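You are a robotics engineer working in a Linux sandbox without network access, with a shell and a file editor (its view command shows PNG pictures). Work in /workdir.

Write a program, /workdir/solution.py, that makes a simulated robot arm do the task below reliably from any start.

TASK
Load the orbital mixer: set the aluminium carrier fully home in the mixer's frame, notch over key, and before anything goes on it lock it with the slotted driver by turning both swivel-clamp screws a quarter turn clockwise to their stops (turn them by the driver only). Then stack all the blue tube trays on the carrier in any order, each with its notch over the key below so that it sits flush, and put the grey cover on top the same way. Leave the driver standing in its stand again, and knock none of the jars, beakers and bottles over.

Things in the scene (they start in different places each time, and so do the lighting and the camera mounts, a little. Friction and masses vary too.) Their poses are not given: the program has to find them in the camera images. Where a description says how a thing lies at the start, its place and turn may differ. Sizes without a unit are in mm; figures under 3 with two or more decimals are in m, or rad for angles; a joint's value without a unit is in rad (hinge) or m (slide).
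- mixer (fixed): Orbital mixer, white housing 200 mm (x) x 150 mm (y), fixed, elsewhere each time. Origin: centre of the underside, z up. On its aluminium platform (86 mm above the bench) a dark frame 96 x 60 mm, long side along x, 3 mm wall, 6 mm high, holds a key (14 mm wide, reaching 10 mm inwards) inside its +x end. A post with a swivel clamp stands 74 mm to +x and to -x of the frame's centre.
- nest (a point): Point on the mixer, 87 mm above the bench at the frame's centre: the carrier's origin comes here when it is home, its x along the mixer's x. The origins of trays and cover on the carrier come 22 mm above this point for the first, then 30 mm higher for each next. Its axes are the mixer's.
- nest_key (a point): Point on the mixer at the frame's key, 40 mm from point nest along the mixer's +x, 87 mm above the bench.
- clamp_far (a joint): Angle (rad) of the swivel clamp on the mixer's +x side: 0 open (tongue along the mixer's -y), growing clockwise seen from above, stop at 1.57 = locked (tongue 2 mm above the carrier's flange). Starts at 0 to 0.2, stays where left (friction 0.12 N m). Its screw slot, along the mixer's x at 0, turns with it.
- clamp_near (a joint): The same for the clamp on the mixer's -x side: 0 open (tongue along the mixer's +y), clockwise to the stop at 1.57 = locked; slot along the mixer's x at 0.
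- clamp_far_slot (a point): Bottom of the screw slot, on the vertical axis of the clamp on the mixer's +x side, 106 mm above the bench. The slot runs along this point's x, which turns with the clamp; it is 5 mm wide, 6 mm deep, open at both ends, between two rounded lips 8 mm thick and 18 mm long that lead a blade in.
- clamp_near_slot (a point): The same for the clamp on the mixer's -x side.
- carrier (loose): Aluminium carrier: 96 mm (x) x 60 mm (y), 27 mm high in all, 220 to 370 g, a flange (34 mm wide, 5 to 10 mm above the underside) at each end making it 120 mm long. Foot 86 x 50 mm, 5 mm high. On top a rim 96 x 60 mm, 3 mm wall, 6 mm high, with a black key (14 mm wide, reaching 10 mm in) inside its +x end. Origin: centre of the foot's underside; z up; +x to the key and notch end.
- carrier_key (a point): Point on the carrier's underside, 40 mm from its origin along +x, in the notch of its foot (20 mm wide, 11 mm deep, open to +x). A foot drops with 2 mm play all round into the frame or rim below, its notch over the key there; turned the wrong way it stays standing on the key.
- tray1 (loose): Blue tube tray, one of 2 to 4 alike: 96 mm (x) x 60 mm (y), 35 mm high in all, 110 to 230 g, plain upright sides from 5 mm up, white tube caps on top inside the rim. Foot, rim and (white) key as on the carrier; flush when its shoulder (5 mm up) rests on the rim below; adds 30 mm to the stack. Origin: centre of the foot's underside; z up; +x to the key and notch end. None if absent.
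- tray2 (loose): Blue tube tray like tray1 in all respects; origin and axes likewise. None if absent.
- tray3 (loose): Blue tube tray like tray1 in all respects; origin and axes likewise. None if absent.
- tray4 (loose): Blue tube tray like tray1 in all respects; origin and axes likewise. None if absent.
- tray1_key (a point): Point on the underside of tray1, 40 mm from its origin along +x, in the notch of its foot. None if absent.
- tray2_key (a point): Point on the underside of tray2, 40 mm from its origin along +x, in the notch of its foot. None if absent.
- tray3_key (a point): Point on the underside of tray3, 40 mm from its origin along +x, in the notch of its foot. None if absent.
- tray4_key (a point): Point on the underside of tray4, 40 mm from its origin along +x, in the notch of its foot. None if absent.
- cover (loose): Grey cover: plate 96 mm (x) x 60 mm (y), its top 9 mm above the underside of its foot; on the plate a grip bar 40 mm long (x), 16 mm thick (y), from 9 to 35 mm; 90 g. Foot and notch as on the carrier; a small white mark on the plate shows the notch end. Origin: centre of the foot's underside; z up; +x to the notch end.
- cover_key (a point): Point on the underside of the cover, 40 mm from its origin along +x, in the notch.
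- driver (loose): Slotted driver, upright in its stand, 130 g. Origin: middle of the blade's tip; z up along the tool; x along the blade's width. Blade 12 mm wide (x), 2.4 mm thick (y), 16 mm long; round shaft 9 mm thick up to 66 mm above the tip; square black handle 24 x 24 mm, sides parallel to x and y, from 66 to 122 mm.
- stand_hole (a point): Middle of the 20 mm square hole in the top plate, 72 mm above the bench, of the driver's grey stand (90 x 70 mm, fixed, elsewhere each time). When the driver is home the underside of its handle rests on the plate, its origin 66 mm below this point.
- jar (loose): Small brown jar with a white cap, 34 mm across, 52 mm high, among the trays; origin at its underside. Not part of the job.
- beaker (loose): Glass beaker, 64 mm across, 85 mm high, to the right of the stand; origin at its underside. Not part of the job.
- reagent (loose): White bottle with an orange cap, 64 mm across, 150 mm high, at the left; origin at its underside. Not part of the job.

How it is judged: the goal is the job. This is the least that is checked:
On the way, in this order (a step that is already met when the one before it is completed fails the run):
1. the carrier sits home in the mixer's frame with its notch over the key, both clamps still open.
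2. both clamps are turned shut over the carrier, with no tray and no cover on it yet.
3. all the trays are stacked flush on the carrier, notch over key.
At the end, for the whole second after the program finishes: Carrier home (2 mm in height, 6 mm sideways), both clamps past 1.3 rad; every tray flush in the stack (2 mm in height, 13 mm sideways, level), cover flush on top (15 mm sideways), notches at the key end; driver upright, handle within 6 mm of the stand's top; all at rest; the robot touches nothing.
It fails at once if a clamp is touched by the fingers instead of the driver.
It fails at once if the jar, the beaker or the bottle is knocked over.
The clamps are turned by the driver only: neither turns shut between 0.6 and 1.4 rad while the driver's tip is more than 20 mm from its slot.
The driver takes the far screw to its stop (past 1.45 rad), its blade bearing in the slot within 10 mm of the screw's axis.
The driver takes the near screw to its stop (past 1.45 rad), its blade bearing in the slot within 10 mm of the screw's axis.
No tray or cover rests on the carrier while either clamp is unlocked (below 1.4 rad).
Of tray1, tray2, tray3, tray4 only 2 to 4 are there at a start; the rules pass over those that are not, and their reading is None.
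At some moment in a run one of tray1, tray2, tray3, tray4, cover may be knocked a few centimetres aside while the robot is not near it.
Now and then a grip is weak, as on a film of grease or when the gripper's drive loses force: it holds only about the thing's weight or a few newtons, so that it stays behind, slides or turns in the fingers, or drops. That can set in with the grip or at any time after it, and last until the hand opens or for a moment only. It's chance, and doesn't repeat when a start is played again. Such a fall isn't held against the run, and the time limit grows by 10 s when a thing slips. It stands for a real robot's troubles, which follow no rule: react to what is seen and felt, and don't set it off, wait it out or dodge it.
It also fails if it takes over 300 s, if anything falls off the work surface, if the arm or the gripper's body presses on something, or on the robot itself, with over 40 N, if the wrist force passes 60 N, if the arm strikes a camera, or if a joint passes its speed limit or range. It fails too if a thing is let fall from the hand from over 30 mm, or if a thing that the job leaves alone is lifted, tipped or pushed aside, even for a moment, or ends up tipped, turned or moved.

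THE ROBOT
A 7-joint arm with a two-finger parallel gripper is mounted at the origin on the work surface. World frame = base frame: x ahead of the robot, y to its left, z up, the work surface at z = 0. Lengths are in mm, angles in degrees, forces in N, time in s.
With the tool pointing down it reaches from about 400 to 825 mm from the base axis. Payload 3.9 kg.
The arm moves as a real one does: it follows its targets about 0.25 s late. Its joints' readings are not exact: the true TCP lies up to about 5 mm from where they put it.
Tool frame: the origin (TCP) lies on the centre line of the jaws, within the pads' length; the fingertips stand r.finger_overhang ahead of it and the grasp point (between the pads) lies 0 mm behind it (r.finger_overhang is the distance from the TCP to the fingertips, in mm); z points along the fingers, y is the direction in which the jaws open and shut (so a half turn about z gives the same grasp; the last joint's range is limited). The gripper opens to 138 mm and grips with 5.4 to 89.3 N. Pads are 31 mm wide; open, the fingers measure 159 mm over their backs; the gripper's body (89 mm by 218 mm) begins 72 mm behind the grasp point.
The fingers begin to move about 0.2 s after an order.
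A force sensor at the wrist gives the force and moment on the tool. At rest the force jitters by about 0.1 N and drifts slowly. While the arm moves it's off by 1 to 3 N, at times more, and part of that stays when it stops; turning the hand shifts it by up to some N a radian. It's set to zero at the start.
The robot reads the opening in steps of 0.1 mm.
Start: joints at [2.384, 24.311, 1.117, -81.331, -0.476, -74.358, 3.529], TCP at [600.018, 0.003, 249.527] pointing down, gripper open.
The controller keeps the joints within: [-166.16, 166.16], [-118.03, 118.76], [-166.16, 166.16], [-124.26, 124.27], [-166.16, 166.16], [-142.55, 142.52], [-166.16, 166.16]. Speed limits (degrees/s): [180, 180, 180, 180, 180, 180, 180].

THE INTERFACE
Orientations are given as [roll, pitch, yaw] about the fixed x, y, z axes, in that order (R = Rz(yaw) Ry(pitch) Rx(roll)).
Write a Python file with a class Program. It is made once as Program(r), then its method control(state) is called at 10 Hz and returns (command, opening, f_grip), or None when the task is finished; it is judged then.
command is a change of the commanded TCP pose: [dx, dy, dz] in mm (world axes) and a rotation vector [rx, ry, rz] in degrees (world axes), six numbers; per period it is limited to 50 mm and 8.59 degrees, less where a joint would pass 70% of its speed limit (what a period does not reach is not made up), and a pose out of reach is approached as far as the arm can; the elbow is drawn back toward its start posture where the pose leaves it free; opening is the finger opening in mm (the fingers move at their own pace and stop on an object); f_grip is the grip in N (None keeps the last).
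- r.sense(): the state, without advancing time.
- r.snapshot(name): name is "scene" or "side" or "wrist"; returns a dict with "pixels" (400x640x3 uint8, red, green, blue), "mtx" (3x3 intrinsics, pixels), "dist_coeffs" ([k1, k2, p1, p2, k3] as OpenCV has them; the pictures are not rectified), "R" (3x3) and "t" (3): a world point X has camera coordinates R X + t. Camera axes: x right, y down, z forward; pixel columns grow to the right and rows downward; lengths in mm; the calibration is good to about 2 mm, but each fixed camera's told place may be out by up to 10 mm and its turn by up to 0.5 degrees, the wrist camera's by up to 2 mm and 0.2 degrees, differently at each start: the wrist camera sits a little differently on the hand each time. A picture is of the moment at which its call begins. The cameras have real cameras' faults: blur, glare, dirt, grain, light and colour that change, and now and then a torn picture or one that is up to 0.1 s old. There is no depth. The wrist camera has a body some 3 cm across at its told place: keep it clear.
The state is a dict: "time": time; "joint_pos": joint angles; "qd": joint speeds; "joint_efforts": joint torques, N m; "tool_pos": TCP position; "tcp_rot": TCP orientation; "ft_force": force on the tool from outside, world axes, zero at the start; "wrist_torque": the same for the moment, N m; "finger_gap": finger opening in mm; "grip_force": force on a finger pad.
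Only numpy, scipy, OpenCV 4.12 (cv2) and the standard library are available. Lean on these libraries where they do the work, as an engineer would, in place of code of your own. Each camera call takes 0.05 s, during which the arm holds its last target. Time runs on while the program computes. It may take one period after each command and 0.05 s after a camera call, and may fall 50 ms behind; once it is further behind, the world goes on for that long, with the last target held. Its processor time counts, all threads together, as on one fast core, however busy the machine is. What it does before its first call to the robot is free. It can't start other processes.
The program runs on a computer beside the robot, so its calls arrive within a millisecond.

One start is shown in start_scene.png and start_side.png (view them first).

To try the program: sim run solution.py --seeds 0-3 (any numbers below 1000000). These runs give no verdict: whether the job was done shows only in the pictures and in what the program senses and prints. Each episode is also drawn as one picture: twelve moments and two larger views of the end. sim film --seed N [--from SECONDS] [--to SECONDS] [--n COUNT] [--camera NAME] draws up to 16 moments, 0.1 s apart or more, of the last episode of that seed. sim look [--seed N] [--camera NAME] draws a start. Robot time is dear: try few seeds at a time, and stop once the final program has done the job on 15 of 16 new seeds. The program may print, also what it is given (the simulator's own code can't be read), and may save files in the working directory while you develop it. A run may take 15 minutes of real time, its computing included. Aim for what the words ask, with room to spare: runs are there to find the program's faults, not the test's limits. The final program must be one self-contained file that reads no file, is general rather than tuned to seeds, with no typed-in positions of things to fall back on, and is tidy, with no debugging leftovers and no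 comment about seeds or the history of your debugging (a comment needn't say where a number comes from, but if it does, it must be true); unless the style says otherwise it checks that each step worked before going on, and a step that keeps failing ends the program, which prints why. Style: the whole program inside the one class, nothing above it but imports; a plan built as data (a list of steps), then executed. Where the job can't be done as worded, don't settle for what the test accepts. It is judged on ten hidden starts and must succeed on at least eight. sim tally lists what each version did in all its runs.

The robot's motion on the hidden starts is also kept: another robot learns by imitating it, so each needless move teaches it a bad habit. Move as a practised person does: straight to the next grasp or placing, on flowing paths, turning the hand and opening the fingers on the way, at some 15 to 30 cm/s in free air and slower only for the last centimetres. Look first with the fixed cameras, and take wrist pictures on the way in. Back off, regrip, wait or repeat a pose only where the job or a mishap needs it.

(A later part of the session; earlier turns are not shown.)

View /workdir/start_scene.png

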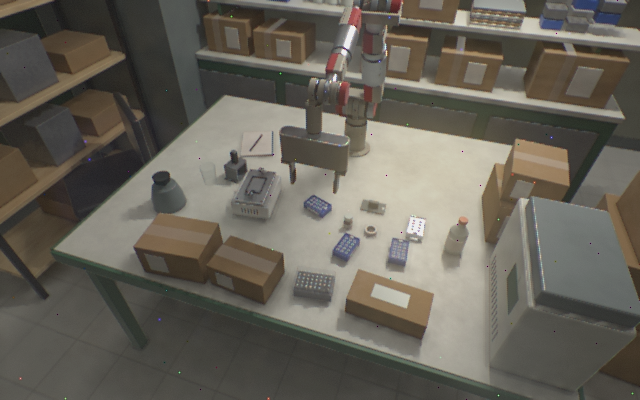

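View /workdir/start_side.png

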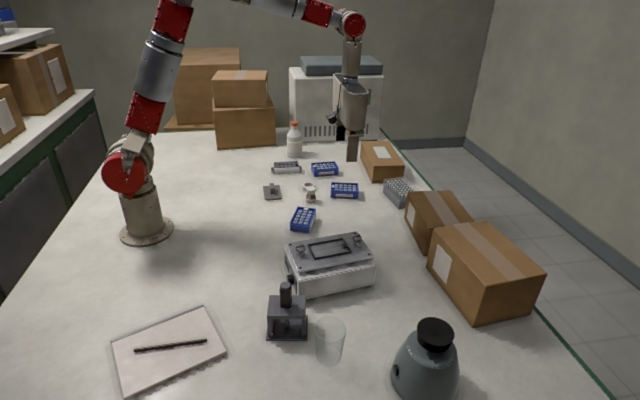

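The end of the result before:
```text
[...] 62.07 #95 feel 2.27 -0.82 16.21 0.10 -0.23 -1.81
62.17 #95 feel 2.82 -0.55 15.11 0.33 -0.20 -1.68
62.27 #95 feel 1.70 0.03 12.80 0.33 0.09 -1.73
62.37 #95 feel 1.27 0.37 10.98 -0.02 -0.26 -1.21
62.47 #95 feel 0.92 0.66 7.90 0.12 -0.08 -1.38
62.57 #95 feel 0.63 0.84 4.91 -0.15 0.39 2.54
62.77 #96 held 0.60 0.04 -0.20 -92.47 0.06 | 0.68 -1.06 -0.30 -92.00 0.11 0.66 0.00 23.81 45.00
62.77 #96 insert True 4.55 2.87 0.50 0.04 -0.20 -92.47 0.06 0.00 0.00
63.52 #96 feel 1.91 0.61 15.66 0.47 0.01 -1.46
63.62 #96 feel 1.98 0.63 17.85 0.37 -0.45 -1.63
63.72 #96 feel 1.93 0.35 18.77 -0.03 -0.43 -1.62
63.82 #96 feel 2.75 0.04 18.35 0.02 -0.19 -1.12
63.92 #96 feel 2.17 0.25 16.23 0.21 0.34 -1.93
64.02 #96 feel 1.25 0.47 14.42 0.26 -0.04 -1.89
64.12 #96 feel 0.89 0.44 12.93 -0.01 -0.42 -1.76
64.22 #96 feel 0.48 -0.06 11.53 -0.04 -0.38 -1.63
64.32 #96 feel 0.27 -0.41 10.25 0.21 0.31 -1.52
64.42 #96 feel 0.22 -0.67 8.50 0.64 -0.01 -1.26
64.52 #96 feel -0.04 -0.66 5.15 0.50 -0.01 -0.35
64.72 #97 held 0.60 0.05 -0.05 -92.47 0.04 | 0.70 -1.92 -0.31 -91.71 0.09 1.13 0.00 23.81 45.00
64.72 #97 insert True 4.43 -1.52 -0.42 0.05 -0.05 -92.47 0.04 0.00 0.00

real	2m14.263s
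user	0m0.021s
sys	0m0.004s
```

```bash
cd /workdir; python3 dev/show.py 2 0 130 sight,found,held,turn,feel; python3 dev/show.py 2 0 130 sight,found,held,turn | grep -B9 insert | grep feel | awk '{printf "%s(%s,%s,%s) ", $1,$4,$5,$6} NR%9==0{print ""}'; python3 dev/show.py 2 46 54 held;  python3 dev/show.py 2 92 97 sight
```

View /workdir/pics/film_20_6.png

```text
0.10 #2 mount 0.90 -0.71 0.64
0.10 #8 blue 0.21
0.10 #8 tray 0.52 498.00 193.00
0.10 #8 tray 0.51 444.00 -71.00
0.10 #8 tray 0.49 579.00 355.00
0.10 #8 tray 0.49 645.00 199.00
4.17 #16 grasp carrier 429.24 364.68 21.01 4.58 0 36.93 429.24 364.68 0.01 4.58 0.00 0.00
5.92 #17 grip 59.77 0.19 -0.28 -21.14 0.08 0.00 -0.00
11.02 #33 insert True -0.79 0.21 -0.11 0.31 -0.27 -20.50 0.16 0.00 -0.00
11.37 #34 rest 0.90 522.62 -236.90 87.61 -3.17 0.76 -0.21
11.37 #34 seated carrier -0.11 -0.14 -0.89 0.06 0.76 -0.21
12.62 #39 grasp driver 498.78 -370.49 99.50 20.83 0 26.03 498.78 -370.49 7.50 20.83 0.00 0.00
14.37 #40 grip 24.30 0.12 0.00 -92.41 0.00 0.00 0.00
18.77 #54 insert True 3.68 -0.20 0.11 -2.60 -0.74 -88.17 -0.04 2.49 0.00
20.82 #55 insert True 4.05 0.11 0.69 -2.29 -0.78 -87.83 -0.04 2.38 0.00
23.07 #56 insert True 4.18 0.55 -0.44 -2.13 -0.88 -87.63 -0.04 2.41 0.00
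24.92 #57 insert True 0.59 4.55 0.36 0.33 -0.11 -91.44 -0.03 0.00 0.00
32.92 #71 insert True 2.47 0.73 -0.57 -0.94 -0.44 -89.44 -0.09 1.38 0.01
40.62 #81 insert True -0.78 -0.03 -0.14 0.34 -0.48 -92.72 0.00 0.00 0.00
40.97 #82 rest 0.68 498.23 -369.83 7.14 -136.95 -0.10 0.01
40.97 #82 stowed -0.09 -0.06 -0.67
43.22 #91 grasp tray 438.02 -72.76 23.81 -35.41 0 30.63 438.02 -72.76 1.81 -35.41 0.00 0.00
44.97 #92 grip 59.89 1.39 -0.35 -21.70 0.07 -0.00 0.00
48.32 #101 insert True 1.37 0.60 -0.22 1.27 -0.48 -21.77 0.24 -0.00 0.00
48.67 #102 rest 0.80 523.32 -237.40 110.13 -3.29 -0.72 -0.75
48.67 #102 seated tray 0.73 -0.45 0.52 -0.12 -0.72 -0.75
54.27 #127 grasp tray 650.67 265.38 23.78 17.01 0 26.83 650.67 265.38 1.78 17.01 0.00 0.00
56.02 #128 grip 59.89 -0.07 -0.31 -22.36 0.14 0.00 0.00
60.42 #142 insert True 0.47 0.16 -0.06 -0.13 -0.27 -22.48 0.17 -0.00 0.00
60.77 #143 rest 0.68 521.33 -237.30 138.76 -3.24 2.03 0.02
60.77 #143 seated tray -1.99 -0.01 -1.37 0.05 2.03 0.02
63.27 #153 grasp tray 492.47 195.37 23.76 33.79 180 29.19 492.47 195.37 1.76 -146.21 0.00 0.00
65.03 #154 grip 59.89 1.21 -0.25 -21.94 179.94 -0.00 -0.00
70.17 #173 insert True 5.60 -0.48 0.71 1.28 -0.43 -22.93 -179.98 -0.00 -0.00
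72.03 #174 insert True 5.79 0.43 1.75 1.27 -0.40 -22.88 -179.98 -0.00 -0.00
73.88 #175 insert True 5.94 -0.12 -1.58 1.28 -0.42 -22.91 -179.98 -0.00 -0.00
75.92 #176 insert True 1.15 2.31 -0.35 1.28 -0.41 -22.97 -179.99 -0.00 -0.00
76.28 #177 rest 0.71 523.70 -237.64 170.36 -3.16 -0.59 -0.22
76.28 #177 seated tray 2.39 -0.21 1.60 0.08 -0.59 -0.22
79.53 #190 grasp tray 573.00 357.81 28.78 -81.07 90 20.70 573.00 357.81 1.78 -171.07 0.00 0.00
81.58 #191 grip 95.85 -0.95 -0.96 -26.87 -89.76 0.00 -0.00
86.47 #207 insert True 4.87 2.35 3.00 -0.98 -0.62 -26.93 -89.95 0.00 -0.00
88.42 #208 insert True 4.61 0.15 0.99 -1.07 -0.80 -25.16 -89.78 0.00 0.00
90.38 #209 insert True 2.33 -0.13 -2.52 -1.07 -0.78 -25.16 -89.84 0.00 0.00
90.72 #210 rest 0.70 523.15 -239.34 200.25 -3.42 0.24 -0.67
90.72 #210 seated tray -0.46 -1.73 -0.11 -0.26 0.24 -0.67
90.72 #212 blue 0.04
92.97 #221 grasp cover 624.16 -22.38 27.88 11.22 0 99.00 624.16 -22.38 1.88 11.22 0.00 0.00
94.72 #222 grip 15.87 0.17 -0.22 -26.21 0.09 0.00 -0.00
95.97 #227 grasp cover 620.80 -22.25 27.88 11.19 0 99.00 620.80 -22.25 1.88 11.19 0.00 0.00
97.72 #228 grip 15.87 -0.04 -0.09 -26.35 -0.08 0.00 -0.00
101.62 #240 insert True 0.96 0.03 -0.03 -0.16 -0.07 -26.18 -0.24 -0.00 -0.00
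101.97 #241 rest 0.74 522.15 -238.93 229.39 -3.37 -1.19 2.06
101.97 #241 seated cover -1.13 0.02 -0.86 0.05 -1.19 2.06
10.02(-0.18,0.83,15.01) 10.12(0.96,0.01,12.53) 10.22(1.30,-0.32,10.21) 10.32(0.75,-0.21,8.01) 10.42(0.43,-0.14,6.22) 10.52(0.32,-0.14,4.61) 10.62(0.19,-0.10,2.80) 10.72(0.12,-0.07,0.87) 10.82(0.09,-0.06,-0.70) 
17.77(-0.68,0.39,14.59) 17.87(3.08,-1.18,14.62) 17.97(3.35,-1.14,12.22) 18.07(-0.20,0.18,10.10) 18.17(-0.09,0.12,8.23) 18.27(-0.10,0.04,6.66) 18.37(-0.06,0.03,5.30) 18.47(-0.05,0.03,3.93) 18.57(0.04,-0.01,2.64) 
19.82(-0.96,-0.20,16.43) 19.92(0.51,-0.06,16.47) 20.02(1.91,-0.38,16.44) 20.12(3.34,-0.74,16.31) 20.22(2.15,-0.09,14.05) 20.32(1.61,0.27,12.20) 20.42(1.26,0.50,9.84) 20.52(1.08,-0.67,6.99) 20.62(0.48,-1.01,3.94) 
22.07(-1.15,-0.50,16.98) 22.17(-0.33,-1.89,17.03) 22.27(0.85,-2.80,16.99) 22.37(2.23,-3.35,16.98) 22.47(1.45,-2.80,15.00) 22.57(0.93,-1.81,13.02) 22.67(0.64,-0.94,9.58) 22.77(0.64,0.29,6.33) 22.87(1.32,1.34,4.34) 
23.92(-1.63,-1.48,15.88) 24.02(-1.47,-1.47,16.19) 24.12(-1.05,-1.21,16.18) 24.22(0.67,-1.10,16.18) 24.32(2.31,-1.17,16.24) 24.42(2.86,-0.96,15.24) 24.52(1.62,-0.28,13.02) 24.62(1.38,-0.01,10.58) 24.72(0.78,0.27,6.94) 
31.92(-2.07,0.95,10.26) 32.02(-0.47,0.33,9.74) 32.12(0.32,-0.02,9.10) 32.22(0.12,0.04,8.11) 32.32(0.12,-0.03,7.00) 32.42(1.10,-0.44,5.86) 32.52(2.10,-0.89,4.70) 32.62(2.88,-1.23,3.67) 32.72(2.92,-1.23,1.74) 
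39.82(-0.04,0.05,16.78) 39.92(-0.07,0.05,11.17) 40.02(0.08,-0.10,7.92) 40.12(0.09,-0.10,5.35) 40.22(0.09,-0.09,3.09) 40.32(0.07,-0.07,0.94) 40.42(0.05,-0.05,-1.15) 47.32(0.66,1.04,11.69) 47.42(1.54,1.03,10.26) 
47.52(2.30,0.95,8.78) 47.62(2.72,0.48,7.51) 47.72(2.79,-0.27,6.53) 47.82(2.75,-0.70,5.60) 47.92(1.42,-0.38,3.91) 48.02(0.86,-0.33,2.68) 48.12(0.58,-0.27,1.68) 59.42(0.17,-0.20,17.53) 59.52(2.38,-0.50,15.97) 
59.62(3.90,-0.65,14.05) 59.73(2.07,-0.09,11.00) 59.83(1.13,0.00,8.45) 59.92(0.66,0.01,6.16) 60.02(0.35,0.01,4.30) 60.12(0.23,-0.05,2.66) 60.23(0.13,-0.04,0.82) 69.67(-0.79,-0.37,18.40) 69.78(3.01,-1.56,16.30) 
69.88(2.63,-0.85,12.08) 69.97(0.04,0.65,7.96) 71.03(0.06,-0.49,18.24) 71.12(0.25,-0.22,18.53) 71.22(0.81,-0.12,18.35) 71.33(2.23,-0.53,17.89) 71.42(3.02,-1.09,15.49) 71.53(1.92,-0.73,12.89) 71.62(1.00,-0.37,10.51) 
71.72(0.61,-0.24,8.42) 71.83(0.37,-0.15,6.68) 72.88(-0.15,0.61,18.67) 72.97(-0.14,0.28,18.53) 73.08(0.11,0.24,18.30) 73.17(1.24,-0.19,18.05) 73.28(3.07,-0.96,17.62) 73.38(2.82,-0.98,15.29) 73.47(0.78,-0.11,13.07) 
73.58(-0.61,0.52,11.18) 73.67(-0.15,0.16,9.02) 74.92(0.16,-0.11,18.27) 75.03(0.89,-0.28,18.11) 75.12(2.46,-0.83,17.99) 75.22(3.22,-1.22,16.42) 75.33(1.35,-0.40,14.37) 75.42(-0.58,0.46,11.52) 75.53(-0.29,0.32,8.26) 
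75.62(-0.21,0.25,5.33) 75.72(-0.13,0.20,2.73) 85.67(1.78,-3.15,15.05) 85.78(2.12,-1.83,13.66) 85.88(2.22,-0.91,12.46) 85.97(1.69,0.14,10.14) 86.08(1.53,1.06,7.98) 86.17(1.74,2.11,6.17) 86.28(2.28,3.24,5.22) 
87.42(-0.43,-0.74,17.29) 87.53(-0.42,-0.27,17.33) 87.62(0.57,-0.39,17.31) 87.72(1.94,-0.74,17.34) 87.83(2.98,-1.11,16.94) 87.92(1.95,-0.64,13.99) 88.03(0.46,-0.12,10.28) 88.12(-0.28,0.11,7.01) 88.22(-0.14,0.05,4.24) 
89.38(-0.27,0.51,16.70) 89.47(-0.31,0.35,16.76) 89.58(0.80,-0.19,16.75) 89.67(2.15,-0.75,16.76) 89.78(2.96,-1.13,16.13) 89.88(1.13,-0.40,13.30) 89.97(-0.71,0.26,9.66) 90.08(-0.53,0.18,6.42) 90.17(-0.28,0.14,3.62) 
100.62(0.29,0.10,10.60) 100.72(0.46,-0.02,10.51) 100.83(0.56,-0.13,10.23) 100.92(-0.49,0.28,8.83) 101.03(-0.27,0.12,7.56) 101.12(-0.20,0.08,6.08) 101.22(-0.17,0.05,4.50) 101.33(-0.13,0.04,2.90) 101.42(-0.12,0.03,1.29) 
46.22 #97 sight carrier 0.73 318.90 523.05 -237.03 87.62 -3.34 0.06 0.06 0.05 0.17
46.22 #97 sight platform 0.73 318.90 521.65 -236.87 0.41 -3.42 0.29 0.15 0.61 0.11
46.47 #98 sight carrier 0.75 316.13 523.05 -236.85 87.62 -3.28 0.07 0.07 0.05 0.15
46.47 #98 sight platform 0.74 316.13 522.48 -236.41 1.65 -3.62 0.15 0.11 0.31 0.08
46.72 #99 sight platform 0.87 175.09 522.71 -237.00 1.64 -3.37 0.12 0.15 0.41 0.10
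46.97 #100 sight platform 0.98 50.20 522.63 -236.95 1.78 -3.45 0.10 0.13 0.37 0.10
47.12 #100 feel -2.70 -0.90 15.61 -0.00 -0.61 -3.11
47.22 #100 feel -0.63 0.17 13.34 -0.15 -0.25 -2.23
47.32 #100 feel 0.66 1.04 11.69 -0.17 -0.05 -2.41
47.42 #100 feel 1.54 1.03 10.26 -0.10 -0.05 -1.99
47.52 #100 feel 2.30 0.95 8.78 -0.41 0.16 -2.18
47.62 #100 feel 2.72 0.48 7.51 0.02 -0.24 -2.00
47.72 #100 feel 2.79 -0.27 6.53 0.18 -0.21 -2.02
47.82 #100 feel 2.75 -0.70 5.60 0.71 -0.45 -2.08
47.92 #100 feel 1.42 -0.38 3.91 -0.23 -0.02 -1.80
48.02 #100 feel 0.86 -0.33 2.68 -0.04 -0.23 -2.11
48.12 #100 feel 0.58 -0.27 1.68 -0.02 0.23 0.93
48.32 #101 insert True 1.37 0.60 -0.22 1.27 -0.48 -21.77 0.24 -0.00 0.00
48.67 #102 rest 0.80 523.32 -237.40 110.13 -3.29 -0.72 -0.75
48.67 #102 seated tray 0.73 -0.45 0.52 -0.12 -0.72 -0.75
48.92 #103 sight platform 0.81 75.42 522.68 -237.01 1.88 -3.38 0.10 0.14 0.34 0.10
48.92 #103 sight tray 0.73 75.42 522.92 -236.91 110.12 -3.36 0.04 0.04 0.05 0.08
49.17 #104 sight platform 0.91 99.35 522.68 -237.00 1.68 -3.39 0.11 0.13 0.35 0.10
49.42 #105 sight platform 0.96 44.28 522.65 -237.07 1.66 -3.36 0.11 0.14 0.43 0.11
49.67 #106 sight platform 0.83 92.84 522.56 -236.85 2.19 -3.44 0.12 0.12 0.42 0.09
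49.92 #107 sight platform 0.80 193.05 522.59 -236.14 0.56 -3.63 0.10 0.13 0.66 0.10
50.17 #108 sight platform 0.73 214.44 522.59 -237.15 1.38 -3.42 0.10 0.31 0.74 0.11
50.42 #109 sight platform 0.84 213.54 522.28 -237.89 0.07 -3.43 0.12 0.41 0.65 0.15
50.67 #110 sight tray 0.25 201.36 660.26 251.35 1.79 -156.86 0.16 0.16 0.05 0.31
50.92 #111 sight tray 0.27 194.52 653.71 254.64 1.80 31.61 0.10 0.10 0.05 0.20
51.17 #112 sight tray 0.24 180.47 655.20 253.85 1.79 25.63 0.09 0.10 0.05 0.20
51.42 #113 sight tray 0.23 141.90 662.66 253.83 1.79 -156.62 0.10 0.10 0.05 0.21
51.67 #114 sight tray 0.41 46.84 663.73 252.07 1.79 -163.00 0.05 0.05 0.05 0.12
51.92 #115 sight tray 0.35 25.62 663.69 252.03 1.79 -163.28 0.05 0.05 0.05 0.13
52.17 #116 sight tray 0.39 18.73 663.69 252.04 1.79 -163.19 0.05 0.05 0.05 0.14
52.42 #117 sight tray 0.40 17.30 663.67 252.05 1.79 -163.20 0.05 0.05 0.05 0.14
52.67 #118 sight tray 0.38 15.44 663.66 252.10 1.79 -163.09 0.05 0.05 0.05 0.14
53.77 #125 sight tray 0.90 1.63 650.67 265.38 1.78 17.01 0.04 0.04 0.05 0.07
92.97 #221 grasp cover 624.16 -22.38 27.88 11.22 0 99.00 624.16 -22.38 1.88 11.22 0.00 0.00
94.72 #222 held 0.70 0.17 -0.22 -26.21 0.09 | 0.73 -0.19 -0.16 -27.64 0.09 0.54 0.00 15.87 45.00
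94.72 #222 grip 15.87 0.17 -0.22 -26.21 0.09 0.00 -0.00
94.97 #223 held 0.75 0.09 -0.33 -25.53 0.15 | 0.79 -0.18 -0.22 -27.20 0.11 -0.52 0.00 16.00 3.82
95.22 #224 held 0.31 0.15 1.02 -29.19 0.22 | 0.51 -3.10 -0.29 -39.62 0.01 -0.17 -0.00 16.00 3.80
95.97 #227 grasp cover 620.80 -22.25 27.88 11.19 0 99.00 620.80 -22.25 1.88 11.19 0.00 0.00
```

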